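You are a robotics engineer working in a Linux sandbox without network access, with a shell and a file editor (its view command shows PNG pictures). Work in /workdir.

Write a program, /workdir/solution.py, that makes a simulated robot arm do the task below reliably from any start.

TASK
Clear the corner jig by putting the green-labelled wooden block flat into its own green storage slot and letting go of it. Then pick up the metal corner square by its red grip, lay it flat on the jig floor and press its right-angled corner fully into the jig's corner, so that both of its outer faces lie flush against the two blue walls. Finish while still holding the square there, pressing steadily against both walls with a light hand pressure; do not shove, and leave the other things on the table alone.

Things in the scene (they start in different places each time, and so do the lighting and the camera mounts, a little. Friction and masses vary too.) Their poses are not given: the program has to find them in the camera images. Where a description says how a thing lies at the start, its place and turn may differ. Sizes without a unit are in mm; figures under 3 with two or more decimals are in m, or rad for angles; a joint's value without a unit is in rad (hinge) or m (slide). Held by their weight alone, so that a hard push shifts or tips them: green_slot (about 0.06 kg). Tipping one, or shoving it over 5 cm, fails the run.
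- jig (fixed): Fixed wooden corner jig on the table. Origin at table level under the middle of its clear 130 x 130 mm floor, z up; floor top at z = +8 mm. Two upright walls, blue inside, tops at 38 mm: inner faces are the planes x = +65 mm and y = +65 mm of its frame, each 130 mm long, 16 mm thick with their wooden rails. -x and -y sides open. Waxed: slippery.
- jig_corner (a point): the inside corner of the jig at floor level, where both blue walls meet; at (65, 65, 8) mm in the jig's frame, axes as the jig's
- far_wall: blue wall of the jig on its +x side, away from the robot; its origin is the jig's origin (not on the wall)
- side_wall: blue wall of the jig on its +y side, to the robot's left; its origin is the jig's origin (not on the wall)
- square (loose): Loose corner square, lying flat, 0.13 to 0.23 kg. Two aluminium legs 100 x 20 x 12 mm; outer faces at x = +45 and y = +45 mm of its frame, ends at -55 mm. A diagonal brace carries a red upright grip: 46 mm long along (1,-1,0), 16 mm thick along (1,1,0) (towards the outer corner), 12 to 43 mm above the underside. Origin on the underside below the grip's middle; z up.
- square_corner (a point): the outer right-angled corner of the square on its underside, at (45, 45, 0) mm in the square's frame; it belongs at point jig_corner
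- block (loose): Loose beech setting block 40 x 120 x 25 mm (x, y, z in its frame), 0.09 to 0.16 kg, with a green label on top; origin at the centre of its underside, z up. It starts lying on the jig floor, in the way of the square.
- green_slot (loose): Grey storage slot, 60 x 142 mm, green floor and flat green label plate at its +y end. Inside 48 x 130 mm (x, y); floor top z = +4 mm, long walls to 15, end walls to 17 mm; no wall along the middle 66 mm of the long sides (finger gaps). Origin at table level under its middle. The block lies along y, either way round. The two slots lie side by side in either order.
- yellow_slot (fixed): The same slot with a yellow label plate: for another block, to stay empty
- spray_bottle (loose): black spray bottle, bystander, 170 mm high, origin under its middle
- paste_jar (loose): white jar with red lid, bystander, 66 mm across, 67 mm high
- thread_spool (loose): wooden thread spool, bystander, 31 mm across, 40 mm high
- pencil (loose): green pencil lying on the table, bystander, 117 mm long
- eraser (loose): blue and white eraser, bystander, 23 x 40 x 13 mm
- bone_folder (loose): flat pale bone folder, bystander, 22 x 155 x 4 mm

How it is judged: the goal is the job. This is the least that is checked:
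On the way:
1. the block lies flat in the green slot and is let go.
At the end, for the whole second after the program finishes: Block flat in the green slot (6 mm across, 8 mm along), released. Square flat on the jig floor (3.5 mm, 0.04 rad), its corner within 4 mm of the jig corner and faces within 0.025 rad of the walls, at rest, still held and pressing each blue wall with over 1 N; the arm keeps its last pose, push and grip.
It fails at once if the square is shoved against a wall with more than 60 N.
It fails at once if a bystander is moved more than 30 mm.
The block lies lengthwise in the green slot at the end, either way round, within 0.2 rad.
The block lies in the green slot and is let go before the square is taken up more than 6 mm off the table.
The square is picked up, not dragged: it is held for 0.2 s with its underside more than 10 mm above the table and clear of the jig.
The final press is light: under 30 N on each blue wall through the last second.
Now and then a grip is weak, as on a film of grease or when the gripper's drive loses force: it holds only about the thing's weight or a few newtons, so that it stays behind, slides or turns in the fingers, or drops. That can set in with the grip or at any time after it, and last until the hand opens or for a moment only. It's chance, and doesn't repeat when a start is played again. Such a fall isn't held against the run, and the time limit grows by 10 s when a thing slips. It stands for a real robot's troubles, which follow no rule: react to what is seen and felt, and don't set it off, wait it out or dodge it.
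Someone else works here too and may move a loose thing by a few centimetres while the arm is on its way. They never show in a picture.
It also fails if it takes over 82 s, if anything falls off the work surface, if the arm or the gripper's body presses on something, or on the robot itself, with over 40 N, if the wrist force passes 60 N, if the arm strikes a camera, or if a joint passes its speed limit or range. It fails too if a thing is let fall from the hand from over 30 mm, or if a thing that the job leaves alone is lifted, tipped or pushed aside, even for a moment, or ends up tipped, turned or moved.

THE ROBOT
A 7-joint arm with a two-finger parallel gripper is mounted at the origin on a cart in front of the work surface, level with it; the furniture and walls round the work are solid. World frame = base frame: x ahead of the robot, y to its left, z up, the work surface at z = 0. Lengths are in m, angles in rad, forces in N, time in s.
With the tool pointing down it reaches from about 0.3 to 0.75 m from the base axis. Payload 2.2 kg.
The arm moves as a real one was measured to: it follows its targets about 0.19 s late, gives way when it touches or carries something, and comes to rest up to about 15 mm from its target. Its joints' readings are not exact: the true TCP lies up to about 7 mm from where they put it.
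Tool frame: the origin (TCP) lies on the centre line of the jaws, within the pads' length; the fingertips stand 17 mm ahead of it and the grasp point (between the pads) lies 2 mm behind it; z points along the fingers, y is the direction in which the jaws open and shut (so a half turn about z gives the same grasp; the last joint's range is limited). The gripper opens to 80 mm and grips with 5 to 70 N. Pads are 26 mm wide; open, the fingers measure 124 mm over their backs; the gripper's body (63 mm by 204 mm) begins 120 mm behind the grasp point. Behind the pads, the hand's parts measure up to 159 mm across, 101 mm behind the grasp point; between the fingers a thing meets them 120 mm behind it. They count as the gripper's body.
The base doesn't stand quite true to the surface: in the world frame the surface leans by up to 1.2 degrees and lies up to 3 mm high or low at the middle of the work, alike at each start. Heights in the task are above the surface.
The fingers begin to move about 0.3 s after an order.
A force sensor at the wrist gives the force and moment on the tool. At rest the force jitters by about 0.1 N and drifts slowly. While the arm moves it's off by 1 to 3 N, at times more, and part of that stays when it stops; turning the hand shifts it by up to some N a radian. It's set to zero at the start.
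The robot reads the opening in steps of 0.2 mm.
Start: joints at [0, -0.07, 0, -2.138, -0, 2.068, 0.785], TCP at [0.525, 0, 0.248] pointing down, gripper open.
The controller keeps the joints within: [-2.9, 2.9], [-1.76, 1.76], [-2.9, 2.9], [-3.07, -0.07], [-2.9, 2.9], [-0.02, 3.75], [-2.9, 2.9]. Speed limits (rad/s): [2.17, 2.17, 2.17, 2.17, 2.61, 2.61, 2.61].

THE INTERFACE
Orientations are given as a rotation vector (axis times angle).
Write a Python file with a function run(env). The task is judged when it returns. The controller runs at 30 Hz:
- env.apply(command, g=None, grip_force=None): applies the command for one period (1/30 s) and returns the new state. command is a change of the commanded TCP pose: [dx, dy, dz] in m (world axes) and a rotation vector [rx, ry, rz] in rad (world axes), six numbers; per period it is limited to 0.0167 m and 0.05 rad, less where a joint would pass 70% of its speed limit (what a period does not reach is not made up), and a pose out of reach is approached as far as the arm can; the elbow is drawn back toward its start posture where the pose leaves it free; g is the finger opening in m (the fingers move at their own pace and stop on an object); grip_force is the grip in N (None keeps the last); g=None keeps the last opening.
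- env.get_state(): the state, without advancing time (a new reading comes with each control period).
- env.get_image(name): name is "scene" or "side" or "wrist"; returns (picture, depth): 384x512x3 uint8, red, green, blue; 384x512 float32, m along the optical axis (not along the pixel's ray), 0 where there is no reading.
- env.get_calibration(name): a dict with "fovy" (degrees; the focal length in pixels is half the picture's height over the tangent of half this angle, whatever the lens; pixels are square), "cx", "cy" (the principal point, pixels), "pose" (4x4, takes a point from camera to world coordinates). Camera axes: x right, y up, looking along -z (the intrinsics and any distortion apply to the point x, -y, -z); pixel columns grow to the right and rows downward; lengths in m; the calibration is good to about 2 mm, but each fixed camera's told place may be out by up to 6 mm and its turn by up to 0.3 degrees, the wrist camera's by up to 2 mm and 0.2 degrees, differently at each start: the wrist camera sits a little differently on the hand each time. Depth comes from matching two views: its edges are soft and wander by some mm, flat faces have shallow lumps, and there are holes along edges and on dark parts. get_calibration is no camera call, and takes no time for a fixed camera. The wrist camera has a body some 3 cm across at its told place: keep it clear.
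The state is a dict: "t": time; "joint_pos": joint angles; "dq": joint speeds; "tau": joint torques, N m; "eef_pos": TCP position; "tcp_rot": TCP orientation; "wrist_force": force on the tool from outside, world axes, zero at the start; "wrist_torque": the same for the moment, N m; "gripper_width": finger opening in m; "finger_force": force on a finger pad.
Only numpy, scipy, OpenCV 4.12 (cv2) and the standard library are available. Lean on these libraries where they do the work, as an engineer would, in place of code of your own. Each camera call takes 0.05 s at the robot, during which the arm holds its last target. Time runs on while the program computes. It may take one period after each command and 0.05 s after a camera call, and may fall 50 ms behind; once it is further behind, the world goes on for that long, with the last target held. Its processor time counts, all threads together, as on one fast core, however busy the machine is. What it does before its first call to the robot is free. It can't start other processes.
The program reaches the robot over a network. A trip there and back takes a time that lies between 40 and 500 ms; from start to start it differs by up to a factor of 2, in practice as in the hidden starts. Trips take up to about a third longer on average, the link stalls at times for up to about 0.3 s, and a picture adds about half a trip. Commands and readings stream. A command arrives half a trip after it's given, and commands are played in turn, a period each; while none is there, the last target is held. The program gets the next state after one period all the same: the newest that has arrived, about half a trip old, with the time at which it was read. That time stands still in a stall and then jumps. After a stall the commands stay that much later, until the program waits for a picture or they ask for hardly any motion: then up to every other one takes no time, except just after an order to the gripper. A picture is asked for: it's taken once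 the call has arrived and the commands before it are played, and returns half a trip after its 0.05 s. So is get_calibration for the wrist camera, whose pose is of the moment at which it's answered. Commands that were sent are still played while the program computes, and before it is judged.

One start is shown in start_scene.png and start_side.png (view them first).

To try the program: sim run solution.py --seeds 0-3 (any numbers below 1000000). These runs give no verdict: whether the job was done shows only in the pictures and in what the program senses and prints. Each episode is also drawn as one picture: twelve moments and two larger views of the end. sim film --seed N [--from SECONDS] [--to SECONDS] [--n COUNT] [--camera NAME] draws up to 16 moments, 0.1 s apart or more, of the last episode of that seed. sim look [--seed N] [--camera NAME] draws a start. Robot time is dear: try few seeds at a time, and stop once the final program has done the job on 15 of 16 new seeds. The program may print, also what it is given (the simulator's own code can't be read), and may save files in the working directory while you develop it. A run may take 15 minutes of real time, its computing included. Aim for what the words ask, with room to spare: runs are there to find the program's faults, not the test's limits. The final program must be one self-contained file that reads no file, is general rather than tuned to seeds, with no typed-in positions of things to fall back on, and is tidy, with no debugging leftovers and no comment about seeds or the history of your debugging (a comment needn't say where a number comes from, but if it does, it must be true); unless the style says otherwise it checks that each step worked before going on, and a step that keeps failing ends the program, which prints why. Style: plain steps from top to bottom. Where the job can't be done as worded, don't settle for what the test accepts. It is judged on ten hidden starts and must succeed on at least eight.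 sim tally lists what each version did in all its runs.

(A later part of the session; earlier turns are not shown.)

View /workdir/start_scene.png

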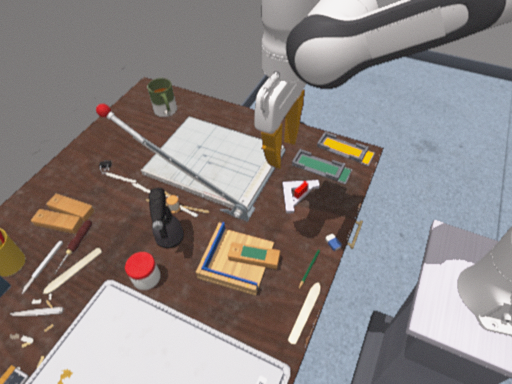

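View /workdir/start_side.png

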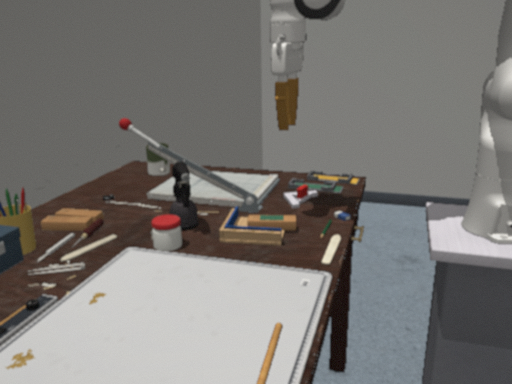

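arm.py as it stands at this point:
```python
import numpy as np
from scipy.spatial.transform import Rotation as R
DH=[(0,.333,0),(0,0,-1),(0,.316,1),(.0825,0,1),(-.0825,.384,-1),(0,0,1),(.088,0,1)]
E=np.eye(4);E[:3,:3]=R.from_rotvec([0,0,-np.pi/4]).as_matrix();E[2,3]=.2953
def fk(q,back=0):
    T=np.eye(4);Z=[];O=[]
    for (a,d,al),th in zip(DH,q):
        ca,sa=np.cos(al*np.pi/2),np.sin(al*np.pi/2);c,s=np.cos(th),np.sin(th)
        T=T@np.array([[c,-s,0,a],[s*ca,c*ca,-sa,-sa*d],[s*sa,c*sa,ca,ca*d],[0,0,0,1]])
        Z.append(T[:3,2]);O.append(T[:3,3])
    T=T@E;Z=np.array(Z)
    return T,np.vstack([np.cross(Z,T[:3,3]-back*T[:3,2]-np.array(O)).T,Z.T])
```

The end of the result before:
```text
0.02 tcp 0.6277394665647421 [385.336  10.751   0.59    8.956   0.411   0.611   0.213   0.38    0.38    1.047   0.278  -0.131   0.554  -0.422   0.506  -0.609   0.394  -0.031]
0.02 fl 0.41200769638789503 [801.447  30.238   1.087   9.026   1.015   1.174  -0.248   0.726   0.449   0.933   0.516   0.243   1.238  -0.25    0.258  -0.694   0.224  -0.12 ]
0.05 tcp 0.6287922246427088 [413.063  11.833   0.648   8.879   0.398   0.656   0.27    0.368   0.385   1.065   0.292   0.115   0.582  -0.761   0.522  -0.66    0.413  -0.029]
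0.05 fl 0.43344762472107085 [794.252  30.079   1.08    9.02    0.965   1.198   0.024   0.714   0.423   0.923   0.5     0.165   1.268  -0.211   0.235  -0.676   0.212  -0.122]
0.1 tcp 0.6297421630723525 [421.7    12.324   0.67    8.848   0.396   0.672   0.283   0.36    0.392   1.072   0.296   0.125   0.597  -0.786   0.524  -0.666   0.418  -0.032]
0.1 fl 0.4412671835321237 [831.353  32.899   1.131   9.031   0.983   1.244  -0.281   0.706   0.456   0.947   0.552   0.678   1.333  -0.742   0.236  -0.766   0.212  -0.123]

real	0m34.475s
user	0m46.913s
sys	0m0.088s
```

```bash
cd /workdir; cat > mock.py <<'E'
import numpy as np
from arm import *
np.set_printoptions(precision=1,suppress=True,linewidth=200)
Kq=np.array([40,30,50,25,35,25,10.]);Dq=np.array([4,6,5,5,3,2,1.])
f=np.array([.8,1.17,.6,.73,.45,.93,.5]);b=np.array([.1,1.24,-.2,.26,-.69,.22,-.12])
q0=np.array([0, -0.07, 0, -2.138, -0, 2.068, 0.785])
def KK(q):
    J=fk(q,.188)[1];return np.diag(Kq)+J.T@np.diag([800]*3+[30]*3)@J,1.08*(np.diag(Dq)+J.T@np.diag([37]*3+[2]*3)@J)
class Env:
    def __init__(s,lag): s.q=q0.copy();s.qt=q0.copy();s.buf=[q0.copy()]*lag;s.v=np.zeros(7);s.t=0;s.T=fk(q0)[0]
    def get_state(s):
        T=fk(s.q)[0];return dict(t=s.t,joint_pos=s.q.copy(),dq=s.v.copy(),eef_pos=T[:3,3],tcp_rot=R.from_matrix(T[:3,:3]).as_rotvec(),wrist_force=np.zeros(3))
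    def apply(s,c,g=None,grip_force=None):
        s.T[:3,3]+=c[:3];s.T[:3,:3]=R.from_rotvec(c[3:]).as_matrix()@s.T[:3,:3]
        for it in range(3):
            T,J=fk(s.qt);P=np.linalg.pinv(J)
            s.qt=s.qt+P@np.r_[s.T[:3,3]-T[:3,3],R.from_matrix(s.T[:3,:3]@T[:3,:3].T).as_rotvec()]+(it==0)*.03*(np.eye(7)-P@J)@(q0-s.qt)
        s.buf.append(s.qt);qt=s.buf.pop(0);K,Dm=KK(s.q);Dm=Dm+K/30;t=K@(qt-s.q)+b;v=s.v
        for it in range(6):
            for j in range(7):
                r=t[j]-Dm[j]@v+Dm[j,j]*v[j]; v[j]=np.sign(r)*max(abs(r)-f[j],0)/Dm[j,j]
        s.q=s.q+v/30;s.t+=1/30;return s.get_state()
class Arm:
    def __init__(a,env,lag,gain,ff):
        a.env=env;a.s=env.get_state();a.p=a.s['eef_pos'].copy();a.R=R.from_rotvec(a.s['tcp_rot']);a.h=[(a.p,a.R)]*60;a.lag=lag;a.gain=gain;a.ff=ff;a.sg=np.zeros(7);a.off=np.zeros(6)
    def err(a,k=0):
        p,r=a.h[-1-k];return np.r_[p-a.s['eef_pos'],(r*R.from_rotvec(a.s['tcp_rot']).inv()).as_rotvec()]
    def step(a,p,r):
        d=np.r_[p-a.p,(r*a.R.inv()).as_rotvec()];a.p,a.R=p,r;a.h.append((p,r))
        e=a.err(a.lag); 
        mv=np.linalg.norm(a.h[-1-a.lag-8][0]-a.h[-1-a.lag+4][0])/.4
        if mv<.05: d=d+a.gain/30*e*(abs(e)>[.0004]*3+[.002]*3 if 0 else 1)
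        if a.ff:
            J=fk(a.s['joint_pos'])[1];a.sg=np.clip(a.sg+np.linalg.pinv(J)@d/.002,-1,1)
            off=a.ff*J@np.linalg.solve(KK(a.s['joint_pos'])[0],f*a.sg);d=d+off-a.off;a.off=off
        a.s=a.env.apply(d)
    def move(a,p,yaw,T):
        p0,r0=a.p,a.R;w=(R.from_rotvec([0,0,yaw])*R.from_rotvec([np.pi,0,0])*r0.inv()).as_rotvec();n=int(T*30)
        for i in range(1,n+1):
            u=i/n;u=u*u*(3-2*u);a.step(p0+(np.array(p)-p0)*u,R.from_rotvec(w*u)*r0)
    def hold(a,T):
        for i in range(int(T*30)):a.step(a.p,a.R)
if __name__=='__main__':
  q=q0;J=fk(q)[1];C=J@np.linalg.solve(KK(q)[0],J.T);print(1/np.diag(C));print(C*1e4)
  for gain,ff,lag in[(1.5,0,9),(2,0,9),(1,.7,9),(1.5,.5,9),(1.5,0,15)]:
    rs=np.random.RandomState(0);E_=[]
    for k in range(10):
        a=Arm(Env(lag),lag+3,gain,ff);p=np.array([.4+.08*rs.rand(),-.3+.4*rs.rand(),.1]);y=rs.uniform(-.6,.6);e=[]
        a.move(p,y,1.8);a.hold(.7);e.append(a.err())
        p=p+[.04,rs.randn()*.005,-.03];y+=rs.randn()*.03;a.move(p,y,.8);a.hold(.6);e.append(a.err());a.hold(.6);e.append(a.err());a.hold(.6);e.append(a.err())
        a.move(p-[0,0,.025],y,1.2);a.hold(.3);e.append(a.err());E_.append(e)
    print(gain,ff,lag);print(1000*np.abs(E_).max(0))
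E
python3 mock.py
```

```text
[619.2 618.2 934.4  78.2  66.4  39.1]
[[ 16.2   0.    2.4   0.  -36.3   0. ]
 [  0.   16.2  -0.   25.6  -0.    1.1]
 [  2.4  -0.   10.7  -0.  -12.9   0. ]
 [  0.   25.6  -0.  127.9  -0.  -20.1]
 [-36.3  -0.  -12.9  -0.  150.7   0. ]
 [  0.    1.1   0.  -20.1   0.  255.5]]
1.5 0 9
[[ 2.7  1.4  3.2  8.6 18.6 11.9]
 [ 7.   3.5  4.2  9.  11.9 22.2]
 [ 1.6  1.7  1.   5.3 10.9 12.3]
 [ 2.7  0.9  1.3  4.4  9.3  4.3]
 [ 3.1  0.8  1.8  4.6 15.5  7.3]]
2 0 9
[[ 2.7  1.5  3.1  7.9 18.4 10.9]
 [ 7.7  3.7  4.9  8.6 15.5 23. ]
 [ 3.4  1.7  1.3  5.1 14.4  7.7]
 [ 5.   1.6  2.7  7.3 12.7  5.5]
 [ 5.3  1.4  3.1  5.7 23.7  3. ]]
1 0.7 9
[[ 2.7  3.3  2.7 11.3  9.8  5.7]
 [ 1.8  2.   0.8  7.5  2.6  6.8]
 [ 0.7  1.7  0.6  5.5  3.   3.3]
 [ 0.7  0.5  0.5  2.8  3.   2.3]
 [ 0.5  0.7  0.7  1.9  2.9  4.7]]
1.5 0.5 9
[[ 2.8  2.4  2.8  9.9 12.3  5.8]
 [ 3.7  2.1  2.2  5.9  6.5 11.7]
 [ 1.2  1.2  0.7  5.2  6.5  3.2]
 [ 1.5  1.2  0.8  5.2  5.3  4. ]
 [ 1.3  0.7  1.1  2.3  7.6  3.7]]
1.5 0 15
[[ 3.1  1.9  3.2  7.6 20.8 14. ]
 [ 8.8  4.1  5.8  9.7 16.7 24.4]
 [ 5.4  3.2  3.5  8.3 14.6 17.3]
 [ 3.5  1.9  1.2  5.7 14.3 10.3]
 [ 5.4  1.8  5.5  9.6 24.5  7.3]]
```

```bash
cd /workdir; cat > solution.py <<'E'
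"""Store the setting block in the green slot, then seat the corner square in the jig.

Poses are 4x4 matrices in the world frame. The "hand" frame is the tool frame turned
over, so that its z points up like that of the things on the table; its y is the jaw axis.
"""
from collections import namedtuple

import cv2
import numpy as np
from scipy.optimize import least_squares
from scipy.spatial.transform import Rotation

DT = 1 / 30
ATTEMPTS = 4

BLOCK_WIDTH, BLOCK_TOP = 0.040, 0.025
SLOT_FLOOR = 0.004
GRIP_WIDTH, GRIP_TOP, LEG_TOP = 0.016, 0.043, 0.012
JIG_FLOOR, JIG_TOP = 0.008, 0.038
SEAT = 0.065 - 0.045      # x and y of the seated square in the jig's frame
CARRY = 0.056             # height of a carried thing's underside: clears grip and walls
HOVER = 0.060             # height above a grasp from which it is looked at
WALL_PUSH = 8.0           # N on each wall
FLOOR_PUSH = 5.0          # N on the jig floor, the square's weight included


class Failure(Exception):
    """The job cannot go on."""


class Retry(Exception):
    """A step did not work; the thing has to be found and taken again."""


# ---------------------------------------------------------------- geometry

def pose(x=0.0, y=0.0, z=0.0, roll=0.0, pitch=0.0, yaw=0.0):
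    T = np.eye(4)
    T[:3, :3] = Rotation.from_euler("xyz", [roll, pitch, yaw]).as_matrix()
    T[:3, 3] = x, y, z
    return T


def inv(T):
    return np.linalg.inv(T)


def transform(T, points):
    return points @ T[:3, :3].T + T[:3, 3]


def wrap(angle, period=2 * np.pi):
    return (angle + period / 2) % period - period / 2


def yaw_of(T):
    return np.arctan2(T[1, 0], T[0, 0])


def tilt_of(T):
    return np.arccos(np.clip(T[2, 2], -1, 1))


def difference(A, B):
    """The shift and the turn, in world axes, that take pose B to pose A."""
    turn = Rotation.from_matrix(A[:3, :3] @ B[:3, :3].T).as_rotvec()
    return np.r_[A[:3, 3] - B[:3, 3], turn]


def facing(T, yaw):
    """Of a symmetric thing's two poses, the one whose heading is nearer to yaw."""
    return T if np.cos(yaw_of(T) - yaw) >= 0 else T @ pose(yaw=np.pi)


def fit_plane(points, tolerance):
    """Frame whose xy plane is the dominant, upward-facing plane of the points."""
    points = points[::max(1, len(points) // 2500)].astype(float)
    a, b, c = points[np.random.default_rng(0).integers(len(points), size=(3, 60))]
    normals = np.cross(b - a, c - a)
    lengths = np.linalg.norm(normals, axis=1)
    near = np.abs(points @ normals.T - np.sum(a * normals, axis=1)) < tolerance * lengths
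    inliers = near[:, near.sum(axis=0).argmax()]
    for _ in range(3):
        centre = points[inliers].mean(axis=0)
        normal = np.linalg.eigh(np.cov(points[inliers].T))[1][:, 0]
        inliers = np.abs((points - centre) @ normal) < tolerance
    normal *= np.sign(normal[2])
    return pose(*centre, roll=-np.arcsin(normal[1]), pitch=np.arctan2(normal[0], normal[2]))


# ---------------------------------------------------------------- the arm

# Link offsets (a, d, alpha) and a model of the joint controller: springs in the joints,
# springs at the flange, and dry friction in the joints.
LINKS = [(0, 0.333, 0), (0, 0, -90), (0, 0.316, 90), (0.0825, 0, 90),
         (-0.0825, 0.384, -90), (0, 0, 90), (0.088, 0, 90)]
LINK_POSES = [pose(x=a, roll=np.radians(alpha)) @ pose(z=d) for a, d, alpha in LINKS]
FLANGE_OFFSET, TCP_OFFSET = 0.107, 0.2953
JOINT_SPRINGS = np.diag([40.0, 30, 50, 25, 35, 25, 10])
FLANGE_SPRINGS = np.diag([800.0, 800, 800, 30, 30, 30])
JOINT_FRICTION = np.array([0.56, 0.82, 0.42, 0.51, 0.32, 0.65, 0.35])
TOOL_TO_HAND = pose(roll=np.pi)


def arm_model(joints):
    """The TCP's Jacobian and the joint stiffness matrix."""
    T, axes, origins = np.eye(4), [], []
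    for link, angle in zip(LINK_POSES, joints):
        c, s = np.cos(angle), np.sin(angle)
        T = T @ link @ np.array([[c, -s, 0, 0], [s, c, 0, 0], [0, 0, 1, 0], [0, 0, 0, 1]])
        axes.append(T[:3, 2])
        origins.append(T[:3, 3])
    axes, origins = np.array(axes), np.array(origins)
    tcp, flange = (np.vstack([np.cross(axes, T[:3, 3] + offset * T[:3, 2] - origins).T, axes.T])
                   for offset in (TCP_OFFSET, FLANGE_OFFSET))
    return tcp, JOINT_SPRINGS + flange.T @ FLANGE_SPRINGS @ flange


def wrist_angle(T):
    """About where the last joint stands with the hand at T."""
    return wrap(np.pi / 4 + np.arctan2(T[1, 3], T[0, 3]) - yaw_of(T))


def coordinates(T):
    """Position and Euler angles, the heading unwrapped so as to keep the last joint in range."""
    roll, pitch, _ = Rotation.from_matrix(T[:3, :3]).as_euler("xyz")
    yaw = np.pi / 4 + np.arctan2(T[1, 3], T[0, 3]) - wrist_angle(T)
    return np.r_[T[:3, 3], roll, pitch, yaw]


class Arm:
    """Leads the soft arm to a goal pose: friction and push are fed forward, the rest is trimmed."""

    def __init__(self, env):
        self.env = env
        self.state = env.get_state()
        trips = []
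        for _ in range(2):
            asked = self.state["t"]
            self.lens = env.get_calibration("wrist")
            self.state = env.get_state()
            trips.append(self.state["t"] - asked)
        self.mount = inv(self.hand) @ self.lens["pose"]
        self.lag = int((np.clip(min(trips), 0.04, 0.6) + 0.35) / DT)   # periods until a move has shown
        self.goal = self.hand
        self.past_goals = [self.goal] * self.lag
        self.forces = [self.state["wrist_force"]] * 5
        self.sliding = np.zeros(7)     # the way each joint last moved, -1 to 1
        self.lead = np.zeros(6)        # feed-forward part of the command
        self.push = np.zeros(3)        # force to exert
        self.opening, self.grip_force = 0.08, 20.0
        self.held_width = None

    @property
    def hand(self):
        T = np.eye(4)
        T[:3, :3] = Rotation.from_rotvec(self.state["tcp_rot"]).as_matrix()
        T[:3, 3] = self.state["eef_pos"]
        return T @ TOOL_TO_HAND

    @property
    def force(self):
        return np.mean(self.forces, axis=0)

    def step(self, goal, trim=(1, 1, 1, 1, 1, 1)):
        """One control period. trim says in which world axes the pose error is worked off."""
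        change = difference(goal, self.goal)
        recent = np.abs(difference(goal, self.past_goals[0]))
        if recent[:3].max() < 0.03 and recent[3:].max() < 0.1:
            steady = recent < [0.001] * 3 + [0.004] * 3
            change += 15 / self.lag * DT * difference(goal, self.hand) * steady * trim
        self.goal, self.past_goals = goal, self.past_goals[1:] + [goal]

        jacobian, stiffness = arm_model(self.state["joint_pos"])
        self.sliding = np.clip(self.sliding + np.linalg.pinv(jacobian) @ change / 0.002, -1, 1)
        torque = JOINT_FRICTION * self.sliding + jacobian[:3].T @ self.push
        lead_change = jacobian @ np.linalg.solve(stiffness, torque) - self.lead
        lead_change /= max(1, np.abs(lead_change / ([0.003] * 3 + [0.008] * 3)).max())
        self.lead += lead_change

        self.state = self.env.apply(change + lead_change, self.opening, self.grip_force)
        self.forces = self.forces[1:] + [self.state["wrist_force"]]
        if self.held_width and self.state["gripper_width"] < self.held_width - 0.005:
            self.held_width = None
            raise Retry("it slipped out of the fingers")

    def wait(self, seconds):
        for _ in range(round(seconds / DT)):
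            self.step(self.goal)

    def path(self, target, speed):
        """Poses, one a period, that ease from the present goal to the target."""
        start, end = coordinates(self.goal), coordinates(target)
        distance, angle = np.linalg.norm((end - start).reshape(2, 3), axis=1)
        seconds = max(distance / speed, angle / 0.8, 2.6 * np.sqrt(distance), 0.2)
        u = np.linspace(0, 1, int(seconds / DT) + 2)[1:]
        return [pose(*(start + (end - start) * share)) for share in u * u * (3 - 2 * u)]

    def move(self, target, speed=0.22):
        for goal in self.path(target, speed):
            self.step(goal)

    def settle(self, tolerance=0.004, timeout=2.5):
        """Wait until the hand stands still at its goal."""
        trail = []
        for _ in range(int(timeout / DT)):
            self.step(self.goal)
            error = difference(self.goal, self.hand) * [1, 1, 1, 0.1, 0.1, 0.1]
            if not trail or self.state["t"] > trail[-1][0]:
                trail.append((self.state["t"], error))
            still = len(trail) > 5 and np.abs(error - trail[-5][1]).max() < 0.0005
            if still and np.abs(error).max() < tolerance:
                break

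    def lower(self, target, speed, limit):
        """Go down to the target; stop and return True if something pushes back with over limit."""
        rest = self.force[2]
        for goal in self.path(target, speed) + [target] * self.lag:
            self.step(goal, trim=(1, 1, 0, 1, 1, 1))
            if self.force[2] - rest > limit:
                stop = self.goal.copy()
                stop[2, 3] = self.hand[2, 3]
                self.move(stop)
                return True
        return False

    def rise_to(self, height):
        if self.goal[2, 3] < height:
            self.move(pose(z=height - self.goal[2, 3]) @ self.goal)

    def set_fingers(self, opening, force):
        """Move the fingers and wait until they have stopped."""
        self.held_width, self.opening, self.grip_force = None, opening, force
        self.wait(self.lag * DT)
        readings = {}
        for _ in range(60):
            self.step(self.goal)
            readings[self.state["t"]] = self.state["gripper_width"]
            widths = list(readings.values())[-6:]
            if len(widths) == 6 and np.ptp(widths) < 0.0005:
                break


# ---------------------------------------------------------------- vision

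# An outline is a set of upright boxes (x, y, heading, half length, half width) between two
# heights, counted from the face that is seen. Block and slot have their length along x here.
Outline = namedtuple("Outline", "boxes bottom")
BLOCK_LABEL = Outline([(0, 0, 0, 0.030, 0.015)], 0)
SLOT_GREEN = Outline([(0, 0, 0, 0.058, 0.018)], 0)
SQUARE_METAL = Outline([(0.035, -0.005, 0, 0.010, 0.050), (-0.005, 0.035, 0, 0.050, 0.010),
                        (0, 0, -np.pi / 4, 0.048, 0.009)], -LEG_TOP)
JIG_WALLS = Outline([(0.068, 0.003, 0, 0.003, 0.068), (0.003, 0.068, 0, 0.068, 0.003)],
                    JIG_FLOOR - JIG_TOP)

# Ranges of hue, saturation and value.
COLOURS = {"green": [((55, 70, 25), (90, 255, 255))],
           "blue": [((100, 120, 20), (125, 255, 255))],
           "red": [((0, 170, 45), (5, 255, 255)), ((174, 170, 45), (180, 255, 255))],
           "metal": [((0, 0, 45), (180, 48, 255))]}

Blob = namedtuple("Blob", "mask points centre heading length width height")


class View:
    """A picture with its points in the world and their heights above the table."""

    def __init__(self, picture, depth, lens, camera, table=None):
        self.hsv = cv2.cvtColor(cv2.GaussianBlur(picture, (3, 3), 0.6), cv2.COLOR_RGB2HSV)
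        self.lens, self.camera = lens, camera
        self.focal = depth.shape[0] / 2 / np.tan(np.radians(lens["fovy"]) / 2)
        self.valid = depth > 0
        rows, columns = np.indices(depth.shape)
        self.points = self.rays(rows, columns) * depth[..., None] + camera[:3, 3]
        sample = self.points[::4, ::4][self.valid[::4, ::4]]
        if table is None:
            sample = sample[(np.abs(sample[:, 2]) < 0.03) & (np.hypot(*sample[:, :2].T) < 0.8)]
        else:
            sample = sample[np.abs(transform(inv(table), sample)[:, 2]) < 0.0045]
        self.table = fit_plane(sample, 0.0015) if len(sample) > 300 else table
        self.height = self.above(self.table)

    def rays(self, rows, columns):
        x, y = (columns - self.lens["cx"]) / self.focal, (self.lens["cy"] - rows) / self.focal
        return np.stack([x, y, -np.ones_like(x)], axis=-1) @ self.camera[:3, :3].T

    def above(self, plane):
        return np.where(self.valid, self.points @ plane[:3, 2] - plane[:3, 3] @ plane[:3, 2], -1)

    def level(self, point, height):
        """Frame parallel to the table, at the given height over it, at the point's place."""
        x, y, _ = transform(inv(self.table), point)
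        return self.table @ pose(x, y, height)

    def colour(self, name):
        return sum(cv2.inRange(self.hsv, low, high) > 0 for low, high in COLOURS[name]) > 0

    def blobs(self, name):
        """Patches of a colour over the table, the largest first."""
        count, labels, stats, _ = cv2.connectedComponentsWithStats(self.colour(name).astype(np.uint8))
        found = []
        for i in sorted(range(1, count), key=lambda i: -stats[i, cv2.CC_STAT_AREA]):
            if stats[i, cv2.CC_STAT_AREA] < 40:
                break
            mask = labels == i
            seen = mask & (self.height > -0.01)
            if seen.sum() < 30:
                continue
            points = self.points[seen]
            (x, y), sides, degrees = cv2.minAreaRect(points[:, :2].astype(np.float32))
            heading = np.radians(degrees + (90 if sides[1] > sides[0] else 0))
            found.append(Blob(mask, points, np.array([x, y, np.median(points[:, 2])]), heading,
                              max(sides), min(sides), np.percentile(self.height[seen], 80)))
        return found

    def fit_outline(self, mask, outline, face, starts):
        """Slide and turn an outline in the plane face until it matches the mask's edge.

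        starts are poses to search from. Edges made by something in front are left out.
        Returns the outline's pose, or None if it doesn't match.
        """
        hidden = cv2.dilate((self.above(face) > 0.008).astype(np.uint8), np.ones((7, 7))) > 0
        r1, c1 = np.nonzero((mask[1:] != mask[:-1]) & ~hidden[1:])
        r2, c2 = np.nonzero((mask[:, 1:] != mask[:, :-1]) & ~hidden[:, 1:])
        if len(r1) + len(r2) < 60:
            return None
        rays = self.rays(np.r_[r1 + 0.5, r2], np.r_[c1, c2 + 0.5]) @ face[:3, :3]
        rays = rays[::1 + len(rays) // 500]
        eye = transform(inv(face), self.camera[:3, 3])
        levels = np.linspace(outline.bottom, 0, 1 + int(-outline.bottom / 0.004))[:, None]
        edge = eye[0] + 1j * eye[1] + (rays[:, 0] + 1j * rays[:, 1]) * (levels - eye[2]) / rays[:, 2]

        def distances(place):
            local = (edge - place[0] - 1j * place[1]) * np.exp(-1j * place[2])
            nearest = np.inf
            for x, y, heading, length, width in outline.boxes:
                p = (local - x - 1j * y) * np.exp(-1j * heading)
                nearest = np.minimum(nearest, np.maximum(np.abs(p.real) - length, np.abs(p.imag) - width))
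            return 1000 * nearest.min(axis=0)

        def search(place, scale):
            return least_squares(distances, place, loss="cauchy", f_scale=scale, x_scale=[1, 1, 20],
                                 ftol=1e-4, max_nfev=25)

        starts = [inv(face) @ start for start in starts]
        rough = min((search([T[0, 3], T[1, 3], yaw_of(T)], 3.0) for T in starts), key=lambda fit: fit.cost)
        fine = search(rough.x, 0.7)
        if np.mean(np.abs(fine.fun) < 1.5) < 0.55:
            return None
        return face @ pose(fine.x[0], fine.x[1], yaw=fine.x[2])


def label_blobs(view):
    return [b for b in view.blobs("green")
            if b.height > 0.016 and 0.035 < b.length < 0.085 and 0.018 < b.width < 0.05]


def slot_blobs(view):
    return [b for b in view.blobs("green") if b.height < 0.012 and b.width > 0.021 and b.length < 0.17]


def grip_blobs(view):
    return [b for b in view.blobs("red") if b.height > 0.025 and 0.02 < b.length < 0.07 and b.width < 0.045]


def wall_blobs(view):
    return [b for b in view.blobs("blue") if 0.022 < b.height < 0.048 and 0.06 < b.length < 0.23]


def nearest(blobs, guess):
    """The blob nearest to where the thing is expected, if there is one within reach of it."""
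    def distance(blob):
        return np.linalg.norm(blob.centre[:2] - guess[:2, 3])
    return min((b for b in blobs if distance(b) < 0.16), key=distance, default=None)


def see_block(view, guess):
    """The block's pose from its label, or None."""
    blob = nearest(label_blobs(view), guess)
    if blob is None:
        return None
    label = pose(*blob.centre, yaw=blob.heading)
    face = fit_plane(blob.points, 0.0015)
    label = view.fit_outline(blob.mask, BLOCK_LABEL, face, [label])
    if label is None:
        return None
    points = view.points[np.abs(view.above(label)) < 0.004]
    on_top = np.all(np.abs(transform(inv(label), points)[:, :2]) < [0.055, 0.016], axis=1)
    label = view.fit_outline(blob.mask, BLOCK_LABEL, fit_plane(points[on_top], 0.0015), [label])
    return None if label is None else facing(label @ pose(z=-BLOCK_TOP), yaw_of(guess))


def see_slot(view, guess):
    """Pose of the middle of the green slot's floor, of which one end is enough to see, or None."""
    blob = nearest(slot_blobs(view), guess)
    if blob is None:
        return None
    starts = []
    for heading, length in ((blob.heading, blob.length), (blob.heading + np.pi / 2, blob.width)):
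        spare = SLOT_GREEN.boxes[0][3] - length / 2
        starts += [pose(*blob.centre, yaw=heading) @ pose(x=shift) for shift in (-spare, spare)]
    floor = view.fit_outline(blob.mask, SLOT_GREEN, view.level(blob.centre, SLOT_FLOOR), starts)
    return None if floor is None else facing(floor, yaw_of(guess))


def see_square(view, guess):
    """The square's pose from the outline of the metal round its red grip, or None."""
    blob = nearest(grip_blobs(view), guess)
    if blob is None:
        return None
    summit = np.percentile(blob.points[:, 2], 90)
    top = blob.points[blob.points[:, 2] > summit - 0.008]
    below = top.mean(axis=0) - [0, 0, GRIP_TOP - LEG_TOP]
    offsets = view.points - below
    around = view.valid & (np.hypot(offsets[..., 0], offsets[..., 1]) < 0.085)
    metal = view.colour("metal")
    legs = metal & around & (np.abs(offsets[..., 2]) < 0.025) & (view.height > 0.007)
    if legs.sum() < 200:
        return None
    face = fit_plane(view.points[legs], 0.0015)
    in_face = around & (np.abs(view.above(face)) < 0.005)
    mask = metal & (cv2.dilate(in_face.astype(np.uint8), np.ones((9, 9))) > 0)
    along = np.linalg.eigh(np.cov(top[:, :2].T))[1][:, 1]
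    heading = np.arctan2(along[1], along[0]) + np.pi / 4
    foot = top.mean(axis=0) - (GRIP_TOP - LEG_TOP) * face[:3, 2]
    found = view.fit_outline(mask, SQUARE_METAL, face, [pose(*foot, yaw=heading + turn) for turn in (0, np.pi)])
    return None if found is None else found @ pose(z=-LEG_TOP)


def see_jig(view, guess, turns=(0,)):
    """The jig's pose from its blue walls, or None."""
    offsets = view.points[..., :2] - guess[:2, 3]
    around = (view.height > 0.015) & (np.hypot(offsets[..., 0], offsets[..., 1]) < 0.14)
    blobs = [b for b in view.blobs("blue") if 0.022 < b.height < 0.048 and np.any(b.mask & around)]
    if not blobs:
        return None
    mask = np.any([b.mask for b in blobs], axis=0)
    found = view.fit_outline(mask, JIG_WALLS, view.level(guess[:3, 3], JIG_TOP),
                             [guess @ pose(yaw=turn) for turn in turns])
    return None if found is None else found @ pose(z=-JIG_TOP)
E
cat > tv.py <<'E'
import pickle,time,numpy as np,solution as S
from solution import *
np.set_printoptions(precision=1,suppress=True,linewidth=200)
def f(T): return None if T is None else np.r_[T[:3,3],Rotation.from_matrix(T[:3,:3]).as_euler('xyz')]*1000
for fn in('p0','p1'):
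    D=pickle.load(open(f'data/{fn}.pkl','rb'));table=None
    for n,im,d,c,s in D['shots']:
        t=time.process_time();v=View(im,d,c,c['pose'],table if n=='wrist' else None);t1=time.process_time()-t
        if n=='wrist' and table is None: table=v.table
        print(fn,n,'table',f(v.table),round(t1,3))
        if n!='wrist' or v.table is table:
            for g in(label_blobs,slot_blobs,grip_blobs,wall_blobs): print('   ',g.__name__,[np.r_[b.centre,b.heading,b.length,b.width,b.height]*1000 for b in g(v)])
        if n=='wrist':
            for g,gs in((see_block,pose(.46,.11)),(see_slot,pose(.42,-.25)),(see_square,pose(.43,-.08)),(see_jig,pose(.5,.14))):
                t=time.process_time();r=g(v,gs)
                if r is not None:print('   ',g.__name__,f(r),round(time.process_time()-t,3))
E
OMP_NUM_THREADS=1 python3 tv.py
```

```text
p0 scene table [411.9  86.1   1.6  10.4  11.8  -0. ] 0.026
    label_blobs [array([519. , 158.7,  34.2, 159.3,  56.7,  28. ,  34.4])]
    slot_blobs [array([ 446.7, -190.9,    3.4, 3132.1,  114.1,   39.4,    6.8])]
    grip_blobs [array([ 425.5,  -49.3,   35.6, 2857.6,   41.6,   14.5,   41.7]), array([ 994. ,   43.1,  234.1, 2875.5,   48.6,   22.5,  243.9]), array([1076.7,  373.6,   98. , 2521. ,   46.1,   13.7,  114.4])]
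    wall_blobs [array([ 574.9,  218.4,   34.7, 2531.7,  183.5,   92.9,   36.2])]
p0 side table [421.6 375.2  12.5  21.2   7.4  -0. ] 0.02
    label_blobs [array([ 527. ,  132.9,   34.9, 2624.9,   81.3,   42.9,   29.6])]
    slot_blobs [array([ 447.3, -203.8,    4.8,  200.4,   65.9,   30.9,    7.1])]
    grip_blobs [array([ 422. ,  -64.8,   31.9, 1714.3,   56.9,   37.6,   33.6])]
    wall_blobs [array([ 605.5,  188.6,   36.9, 1828.2,  134.7,   10.4,   31.8])]
p0 wrist table [550.6  36.5   6.2  -6.1   5.6   0. ] 0.014
    label_blobs [array([519.3, 152.2,  39.1, 147. ,  58.8,  29.2,  34.1])]
    slot_blobs [array([ 464.8, -168.7,   12.7, 1552.8,   95.5,   78.2,    5.3])]
    grip_blobs [array([ 424.1,  -62.1,   48.6, 2906.1,   46.5,   21.9,   42.9])]
    wall_blobs [array([547.2, 176.5,  39.2, 151.8, 137.9, 135.7,  37.5])]
    see_block [519.1 151.7  13.9 -11.6   7.7 138.3] 0.023
    see_square [  423.6   -59.5     7.4     0.1    -5.2 -2580.5] 0.027
p0 wrist table [507.1  92.4   8.   -2.5   3.    0. ] 0.019
    see_block [519.5 154.9  16.   -2.5   4.1 156. ] 0.027
    see_square [  424.5   -57.2     8.4     3.8    -4.1 -2569.2] 0.032
p0 wrist table [500.2 117.2   7.7  -1.4   3.2   0. ] 0.013
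    see_block [518.  156.6  15.9  -2.    3.6 160.8] 0.024
p0 wrist table [493.  -72.4   6.3  -7.1   8.7   0. ] 0.015
    see_block [517.3 152.9  12.8  -0.5   6.4 153. ] 0.023
    see_slot [ 444.3 -197.8   11.6   -7.2    8.6   -7.5] 0.023
    see_square [  422.6   -58.5     6.7     2.1    -8.1 -2569.6] 0.035
p0 wrist table [481.3 -59.4   6.3  -3.4   7.6   0. ] 0.013
    see_slot [ 444.7 -195.    11.    -3.4    7.6   -5.3] 0.028
    see_square [  422.8   -55.7     6.6    -1.6    -6.5 -2567.4] 0.033
p0 wrist table [ 495.5 -146.3    4.5   -7.3   11.5   -0. ] 0.014
    see_slot [ 441.9 -198.     9.5   -7.4   11.5   -6. ] 0.015
    see_square [  420.1   -58.8     4.5     3.    -16.7 -2574.7] 0.026
p0 wrist table [ 487.2 -171.     4.8   -5.1   11.2    0. ] 0.014
    see_slot [ 442.7 -196.     9.5   -5.2   11.1   -8. ] 0.023
    see_square [  420.4   -56.6     4.8    -0.1   -13.6 -2575.5] 0.026
p0 wrist table [468.5 -55.5   6.3  -3.9   7.9   0. ] 0.013
    see_slot [ 443.7 -197.1   11.1   -4.     7.9   -6.4] 0.026
    see_square [  421.4   -57.9     6.6    -2.4    -7.5 -2568.9] 0.03
p0 wrist table [487.  -91.8   6.5  -2.1   7.9   0. ] 0.013
    see_slot [ 446.3 -195.3   11.    -2.2    7.9   -6.6] 0.014
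    see_square [  424.3   -55.6     6.7    -0.8    -8.7 -2576. ] 0.031
p1 scene table [378.5  92.4   6.2   4.3  11.6  -0. ] 0.019
    label_blobs [array([ 527.2,  167.5,   38.7, 3028.6,   54.1,   24.9,   35.1])]
    slot_blobs [array([ 450.2, -308. ,    4.1, 3057.6,  114.8,   40. ,    2.3])]
    grip_blobs [array([478.8, -45.4,  39.6, 311.3,  41.4,  20.2,  40.3]), array([985.5,  46.9, 236.4, 115.9,  39.1,  20.4, 241.7])]
    wall_blobs [array([ 582.4,  190.8,   38.1, 2160.7,  192.5,   93.2,   35.9])]
p1 side table [443.6 363.6   3.8  24.9  12.5   0. ] 0.013
    label_blobs [array([ 534.5,  150.3,   25. , 3129.8,   51.9,   42.5,   29.2])]
    slot_blobs [array([ 469.3, -327. ,   -8.6, 2704. ,   72.6,   44.2,    7.3])]
    grip_blobs [array([ 990.6,   44.7,  219.6, 2381.7,   38.8,   17.8,  233.3])]
    wall_blobs [array([ 614.5,  155.7,   23.7, 1587. ,  134.1,   39. ,   29.7])]
p1 wrist table [547.4  40.    6.7  -4.2   5.1   0. ] 0.016
    label_blobs [array([ 535.9,  159. ,   39.7, 3032.5,   58.8,   28.9,   34.1])]
    slot_blobs [array([ 457.1, -301.1,   13.3,  172.3,  121.4,   39. ,    5.4])]
    grip_blobs [array([487.4, -55.2,  49.4, 397. ,  48.3,  18. ,  43.1])]
    wall_blobs [array([ 549.8,  162.8,   40.7, 1366.5,  138.1,  137.7,   37.5])]
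    see_block [535.8 158.6  14.5  -8.7   4.8 -99.5] 0.024
    see_slot [ 459.  -316.    12.7   -4.5    4.9  -55.7] 0.023
    see_square [ 487.6  -54.2    7.4    1.     7.8 1223.3] 0.034
p1 wrist table [501.8  99.4   8.3  -0.5   2.6   0. ] 0.016
    see_block [ 536.5  162.2   16.5   -4.6    3.3 -101.3] 0.023
    see_square [ 488.7  -51.2    8.4    1.1    2.8 1222. ] 0.032
p1 wrist table [496.  134.4   8.1   0.5   3.5   0. ] 0.013
    see_block [ 535.6  163.8   16.3   -0.6    2.9 -101.4] 0.023
    see_square [ 488.3  -49.8    7.9    1.7    1.4 1225.5] 0.034
p1 wrist table [485.9 -72.5   6.7  -5.4   7.6   0. ] 0.015
    see_block [ 533.6  159.9   13.4   -8.8    8.2 -109.5] 0.025
    see_slot [ 457.9 -315.6   12.3   -5.8    7.4  -52. ] 0.021
    see_square [ 485.8  -53.7    6.5    6.4    6.7 1226.7] 0.034
p1 wrist table [475.4 -61.6   6.7  -1.4   7.6   0. ] 0.015
    see_square [ 485.9  -50.9    6.6    6.1    4.  1230.9] 0.034
p1 wrist table [ 492.1 -144.9    5.    -5.3   12.1    0. ] 0.013
    see_square [ 483.5  -54.3    4.5    7.3   10.  1226.2] 0.031
p1 wrist table [ 480.  -167.8    5.3   -3.    11.3   -0. ] 0.015
    see_slot [ 456.4 -313.9   10.    -3.5   11.1  -50.8] 0.029
    see_square [ 484.   -51.9    4.8   12.2    3.9 1230.3] 0.027
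p1 wrist table [463.  -58.6   6.8  -2.6   9.6   0. ] 0.013
    see_square [ 486.7  -52.1    6.4    9.2    5.  1229.2] 0.028
p1 wrist table [ 481.1 -101.2    7.    -1.6    5.9    0. ] 0.016
    see_block [533.  163.9  14.8   1.7  18.4 -94. ] 0.02
    see_square [ 486.5  -49.9    6.8    7.7    3.2 1227.8] 0.035
```

```bash
cd /workdir; cat > hm.py <<'E'
import pickle,numpy as np
from solution import *
np.set_printoptions(linewidth=250)
D=pickle.load(open('data/p1.pkl','rb'))
for k in (2,0):
  n,im,d,c,s=D['shots'][k];v=View(im,d,c,c['pose'])
  P=v.points[v.valid];h=v.height[v.valid]
  ys=np.arange(.34,-.38,-.02);print('    ',''.join('%4d'%round(y*100) for y in ys))
  for x in np.arange(.80,.32,-.02):
    m=(abs(P[:,0]-x)<.01)&(h<.2)
    print('%.2f'%x,''.join('%4d'%(1000*h[mm].max()) if (mm:=m&(abs(P[:,1]-y)<.01)).any() else '   .' for y in ys))
# fingers in hand frame
for k in (4,10):
  n,im,d,c,s=D['shots'][k];v=View(im,d,c,c['pose'])
  T=np.eye(4);T[:3,:3]=Rotation.from_rotvec(s['tcp_rot']).as_matrix();T[:3,3]=s['eef_pos']
  Q=transform(inv(T),v.points[v.valid&(v.hsv[...,1]>200)&(abs(v.hsv[...,0]-19.)<5)]);Q=Q[Q[:,2]<.03]*1000
  for z in range(20,-70,-6):
    m=(abs(Q[:,2]-z)<3)&(Q[:,1]>0)
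    if m.sum()>3:print(z,m.sum(),np.percentile(Q[m,0],[2,98]).round(1),np.percentile(Q[m,1],[2,98]).round(1))
E
python3 hm.py; for s in 4 5 6 7 8 9 10 11 12; do sim look --seed $s --camera wrist >/dev/null; done; python3 -c "
import cv2,numpy as np
im=[cv2.imread(f'pics/look_{i}.png') for i in range(6,15)]
cv2.imwrite('m.png',np.vstack([np.hstack(im[i:i+3]) for i in (0,3,6)]))"
```

View /workdir/m.png

```text
       34  32  30  28  26  24  22  20  18  16  14  12  10   8   6   4   2   0  -2  -4  -6  -8 -10 -12 -14 -16 -18 -20 -22 -24 -26 -28 -30 -32 -34 -36
0.80    .   .   .   .   .   .   .   .   .   .   .   .   .   .   .   .   .   .   .   .   .   .   .   .   .   .   .   .   .   .   .   .   .   .   .   .
0.78    .   .   .   .   .   .   .   .   .   .   .   .   .   .   .   .   .   .   .   .   .   .   .   .   .   .   .   .   .   .   .   .   .   .   .   .
0.76    .   .   .   .   .   .   .   .   .   .   .   .   .   .   .   .   .   .   .   .   .   .   .   .   .   .   .   .   .   .   .   .   .   .   .   .
0.74    .   .   .   .   .   .   .   .   .   .   .   .   .   .   .   .   .   .   .   .   .   .   .   .   .   .   .   .   .   .   .   .   .   .   .   .
0.72    .   .   .  31  24   2   2   5  32  33  21   2   2   3   3  28  28  29  28  28  28  29  28  29  29  28  28  28  28  22   1   2   .   .   .   .
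0.70    .   .   6  25   2   2   2   2   2   2   2   2   2   2   3  91  29  29  30  29  29  29  28  29  28  30  29  29  30  21   2   2   .   .   .   .
0.68    .   .   2   2   2   2   2   2   2   1   2   2   3   2   2  89  28  29  29  29  29  28  29  29  28  29  28  28  29  19   2   2   .   .   .   .
0.66    .   .   1   2   1   2   2   2   3   2   3   3   1   2   2  80  29  28  28  29  29  28  29  29  29  29  29  29  29  20   2   2   .   .   .   .
0.64    .   0   2   2   3  17  33  33  33  24   2   2   2   2  26  71  33  33  34  34  33  34  33  33  33  34  33  33  33  21   2   2   0   .   .   .
0.62    .   1   2   2   2  25  39  39  39  40  39  38  33  33  52  61  44  34  34  34  34  34  34  34  34  34  34  34  35  22   2   2   2   .   .   .
0.60    .   1   2   2   2  30  39  10  32  34  39  39  39  39  51  57  32  31  31  32  33  32  32  32  33  32  31  32  32  17   2   1   1   .   .   .
0.58    .   2   2   2   7  32  39  10  34  35  35  10   9   9   2   2   2   2   2   2   2   2   2   2   2   2   3   2   3   2   2   2   2   .   .   .
0.56    .   2   2   2  10  35  39  10  34  36  35   9  10   8   2   2   2   2   5  13   2   2   2   1   1   2   2   3   2   2   2   2   2   .   .   .
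0.54    .   2   1   2  14  38  39  10  35  35  35  10   9   2   2   2   2   2  13  14   2   2   1   2   1   3   2   2   1   2   2   1  17   .   .   .
0.52    1   2   2   2  24  39  38  10  35  35  35   9   9   2 193 199   1   2  14 198 198 185   2   2   2   2   1  15  18  18  18  15  17   3   .   .
0.50    5   2   2   2  26  38  10  16  34  35  35  10 178 149 154 189   2  10  14 195 192 175 150   2   2   2   2  16  15   6  18  15  16   5   .   .
0.48    8   5   2   1  15  18   5  15  35  34  35   9 138 105 187   2   2  13  14  44  45  97  40 116 198 164   2  13  12   6  16   5   8   6   .   .
0.46    9   1   2   2   2   2   2   9   9 187   2  71  57  15 173   2   3  13  14  14  44  50  40   7  62 160 145   5   6   6   5   5   6   6   .   .
0.44    9   1   1   2   1   2   2   2   1  37  45  26   .   . 188   8   7   1   7  13  13 188  42   .   .  10  27 144 104   6   4   5   6   6   .   .
0.42   10   6   1   1   2   2   1 165  41  34   .   .   .   0 163   2   1   2   2   1   2  13 141   .   .   .   .  19  53  59  59  16  12   6   .   .
0.40   10   2   1   2   2   2  42  14   0   .   .   .   .  49   8  12  12   1   2   2   2   2  32 134   .   .   .   .   .   8  47  39  19  18   5   .
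0.38   10   1   1   5  79  71  27   .   .   .   .   .   .  91  15  15  13   1   2   1   2   2   2 107   .   .   .   .   .   .   .   .  33  27   6   .
0.36    9   1   2  27   6   .   .   .   .   .   .   .   .  29  13  13   6   1   2   2   2   2   2 163  80   .   .   .   .   .   .   .   .   .   .   .
0.34    3   1   1   6   .   .   .   .   .   .   .   .  -1   1   1   2   2   2   1   1   1   1   1   1  40 122   .   .   .   .   .   .   .   .   .   .
       34  32  30  28  26  24  22  20  18  16  14  12  10   8   6   4   2   0  -2  -4  -6  -8 -10 -12 -14 -16 -18 -20 -22 -24 -26 -28 -30 -32 -34 -36
0.80    7   4  13  22  18   4   4   4  12  73  55   .  14  35  13 140 111  38  41  31  27  28  28  27  27  26  25  25  24  15   1  -2  -1  -1   0  -2
0.78   10  19  43  54  38  19   2  15  76 149 133   .  35  37  36 129 103  38  47  28  27  26  30  28  27  28  26  26  24  14   0  -3  -3  -3  -3  -3
0.76   10  68  71  69  62  31   0  92 169 168 155 134  42  41  39 120  64  48  42  25  25  27  29  29  28  27  26  25  24  13   0  -1  -3  -4  -1  -1
0.74   38  69  69  69  67  24   6 164 169 170 157  20   3   2   1 112 101  63  36  28  27  28  27  28  26  28  28  25  26  11  -1   0   0  10   0   0
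0.72   36  69  69  69  67   3 164 166 165 163  56   1   4   4   2 104  86  59  34  28  26  28  28  27  27  28  25  25  24  11   0  70  19   .   .   .
0.70   12  67  68  66   1 155 162 165  59  57   2   1   1   3   1  96  42  40  27  27  27  27  28  28  27  25  23  24  23  11  14 152 122   .   .   .
0.68   11   2   2   4   3   1   0   2   2   1   2   0   0   1   1  89  72  41  30  28  27  26  28  27  26  26  23  24  24  15 171   .   .   .   .   .
0.66   11   3   3   4   3   3   0   2   3   2   1   2   3   1   7  74  57  32  29  27  26  25  27  27  25  26  24  36  26   .   .   .   .   .   .   .
0.64   10   3   2   2   3   6  26  21  14  12   4   2   1   0  19  67  52  31  29  28  28  27  27  29 196  79  75   .   .   .   .   .   .   .   .   .
0.62   11   4   4   4   3  32  37  37  40  35  34  29  24  34  56  61  46  33  34  34  32  32  32  50  44   .   .   .   .   .   .   .   .   .   .   .
0.60   11   4   3   2   4  33  40  11  37  37  36  37  39  44  55  58  36  33  32  32 186  30  31  61   5   .   .   .   .   8   .   .   .   .   .   .
0.58   12   3   4   5   3  36  36   9  33  36  34  12  11   4  20  24   7   3   1   2  -1  -1   0  32   8  18  20  20   9  14  -7   .   9   8  40   0
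0.56   13   5   5   4   2  37  35  13  35  35  35  11   8   0   3   2   1   0   0   2   0  -1  65  46   5  11  -2  -3  88 130  43  24  22   0  -1   0
0.54   11   5   4   2  28  37  27  12  37  37  30  12  10   1   1   1   0   0  12 132   2 172   0  -1 162 122 178 160 153   1   2   4   0  -2  -2  -3
0.52   12   3   3   3  34  38  22  12  36  35  30  11   9   2   0   1   1   5 169  10   7   3 195 177   0   1   0   7  13  11   4   9   9  13  12   5
0.50   12   4   3   2  36  39  20  14  34  37  28   9   7   2   1   2   1  10  12  43  35  11   1   0   2   1   0  12  14  10  10   9   5 180  11   6
0.48   10   4   4   4  29  23  10  34  34  35  22  10   3   2   3   1   2  13  12  44  42  24   8   0   0   1   2  10   4   4   9   7   4   2   8   4
0.46   12   6   5   5   4   2   2   3  31  33  19   9   1   2   2   1   4  14  13  42  43  18   2   0   1   1   2   4   3   1   2   3   4   3   2   0
0.44   12   3   5   4   3   4   3   2   3   2   4   4   0   3   6   3   2  13  13  13  12  11   7   1   1   1   6   6   7   4   0   2   6   2   3   1
0.42   13   6   4   5   5   4   3   4   4   3   6   8   6   8   4   6   1   0   2   1  11  12   7   0   0   0  10   6   7   4   1  11   7   3   5   0
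0.40   13   4   3   4   4   3   3   2   2   2   1   4   4   1   2   1   0   2   0   0   2   4   2   0   0   0  12   6   5  10   0  12   5   6   9   3
0.38   13   7   4   8   9   5   5   6   4   5   3   4   5   4  16  17   9   2   3   2   2   1   1   2   0   3  15  15  16   9   0   9   8  11   9   0
0.36   12   4   6   9   8   8   8   6   8   8   6   1   3   3  16  16   6   2   1   2   1   3   3   3   1   1   6  13  11   3   0   0   0   1   0  -1
0.34    9   5   5   5   3   3   4   3   5   3   1   2   4   3   1   1   2   2   3   0   2   1   3   4   2   0   0   0   0   0   0  -2  -3  -2   0  -2
20 29 [-17.1   9.8] [41.4 67.3]
14 51 [-22.2  11.9] [40.2 91.6]
8 183 [-17.   12.1] [39.8 61.4]
2 227 [-14.2  11.7] [39.8 57.6]
-4 260 [-14.5  11.7] [39.9 62.2]
-10 352 [-12.5  11.7] [40.2 61.4]
-16 367 [-11.7  11.9] [40.3 64.6]
-22 425 [-16.7  11.9] [40.1 64.3]
-28 494 [-12.6  11.9] [40.1 66.6]
-34 613 [-12.8  11.9] [40.1 67.7]
-40 677 [-12.6  11.9] [40.3 69.3]
-46 841 [-12.   12.1] [40.2 71.2]
-52 910 [-11.8  12.1] [40.2 73.1]
-58 1151 [-11.6  12.2] [40.1 72. ]
-64 1408 [-11.8  12.3] [40. 76.]
20 22 [-31.6   9.7] [10.9 32.5]
14 24 [-10.9  11. ] [10.4 32.8]
8 76 [-23.3  11.6] [ 9.9 24.1]
2 125 [-15.6  11.9] [ 9.8 35.3]
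-4 181 [-12.4  12. ] [ 9.9 29.8]
-10 211 [-13.8  11.9] [10.  34.6]
-16 251 [-18.   11.7] [10.  37.2]
-22 320 [-13.7  12. ] [10.  36.8]
-28 388 [-15.  12.] [10.  40.4]
-34 437 [-12.1  11.8] [10.1 38.4]
-40 508 [-11.2  12. ] [ 9.9 43. ]
-46 625 [-11.7  12.1] [ 9.9 41.4]
-52 731 [-9.7 12.1] [ 9.9 42.7]
-58 868 [-10.1  12.2] [10.  43.4]
-64 1178 [-9.1 12.3] [10.1 48.1]
```

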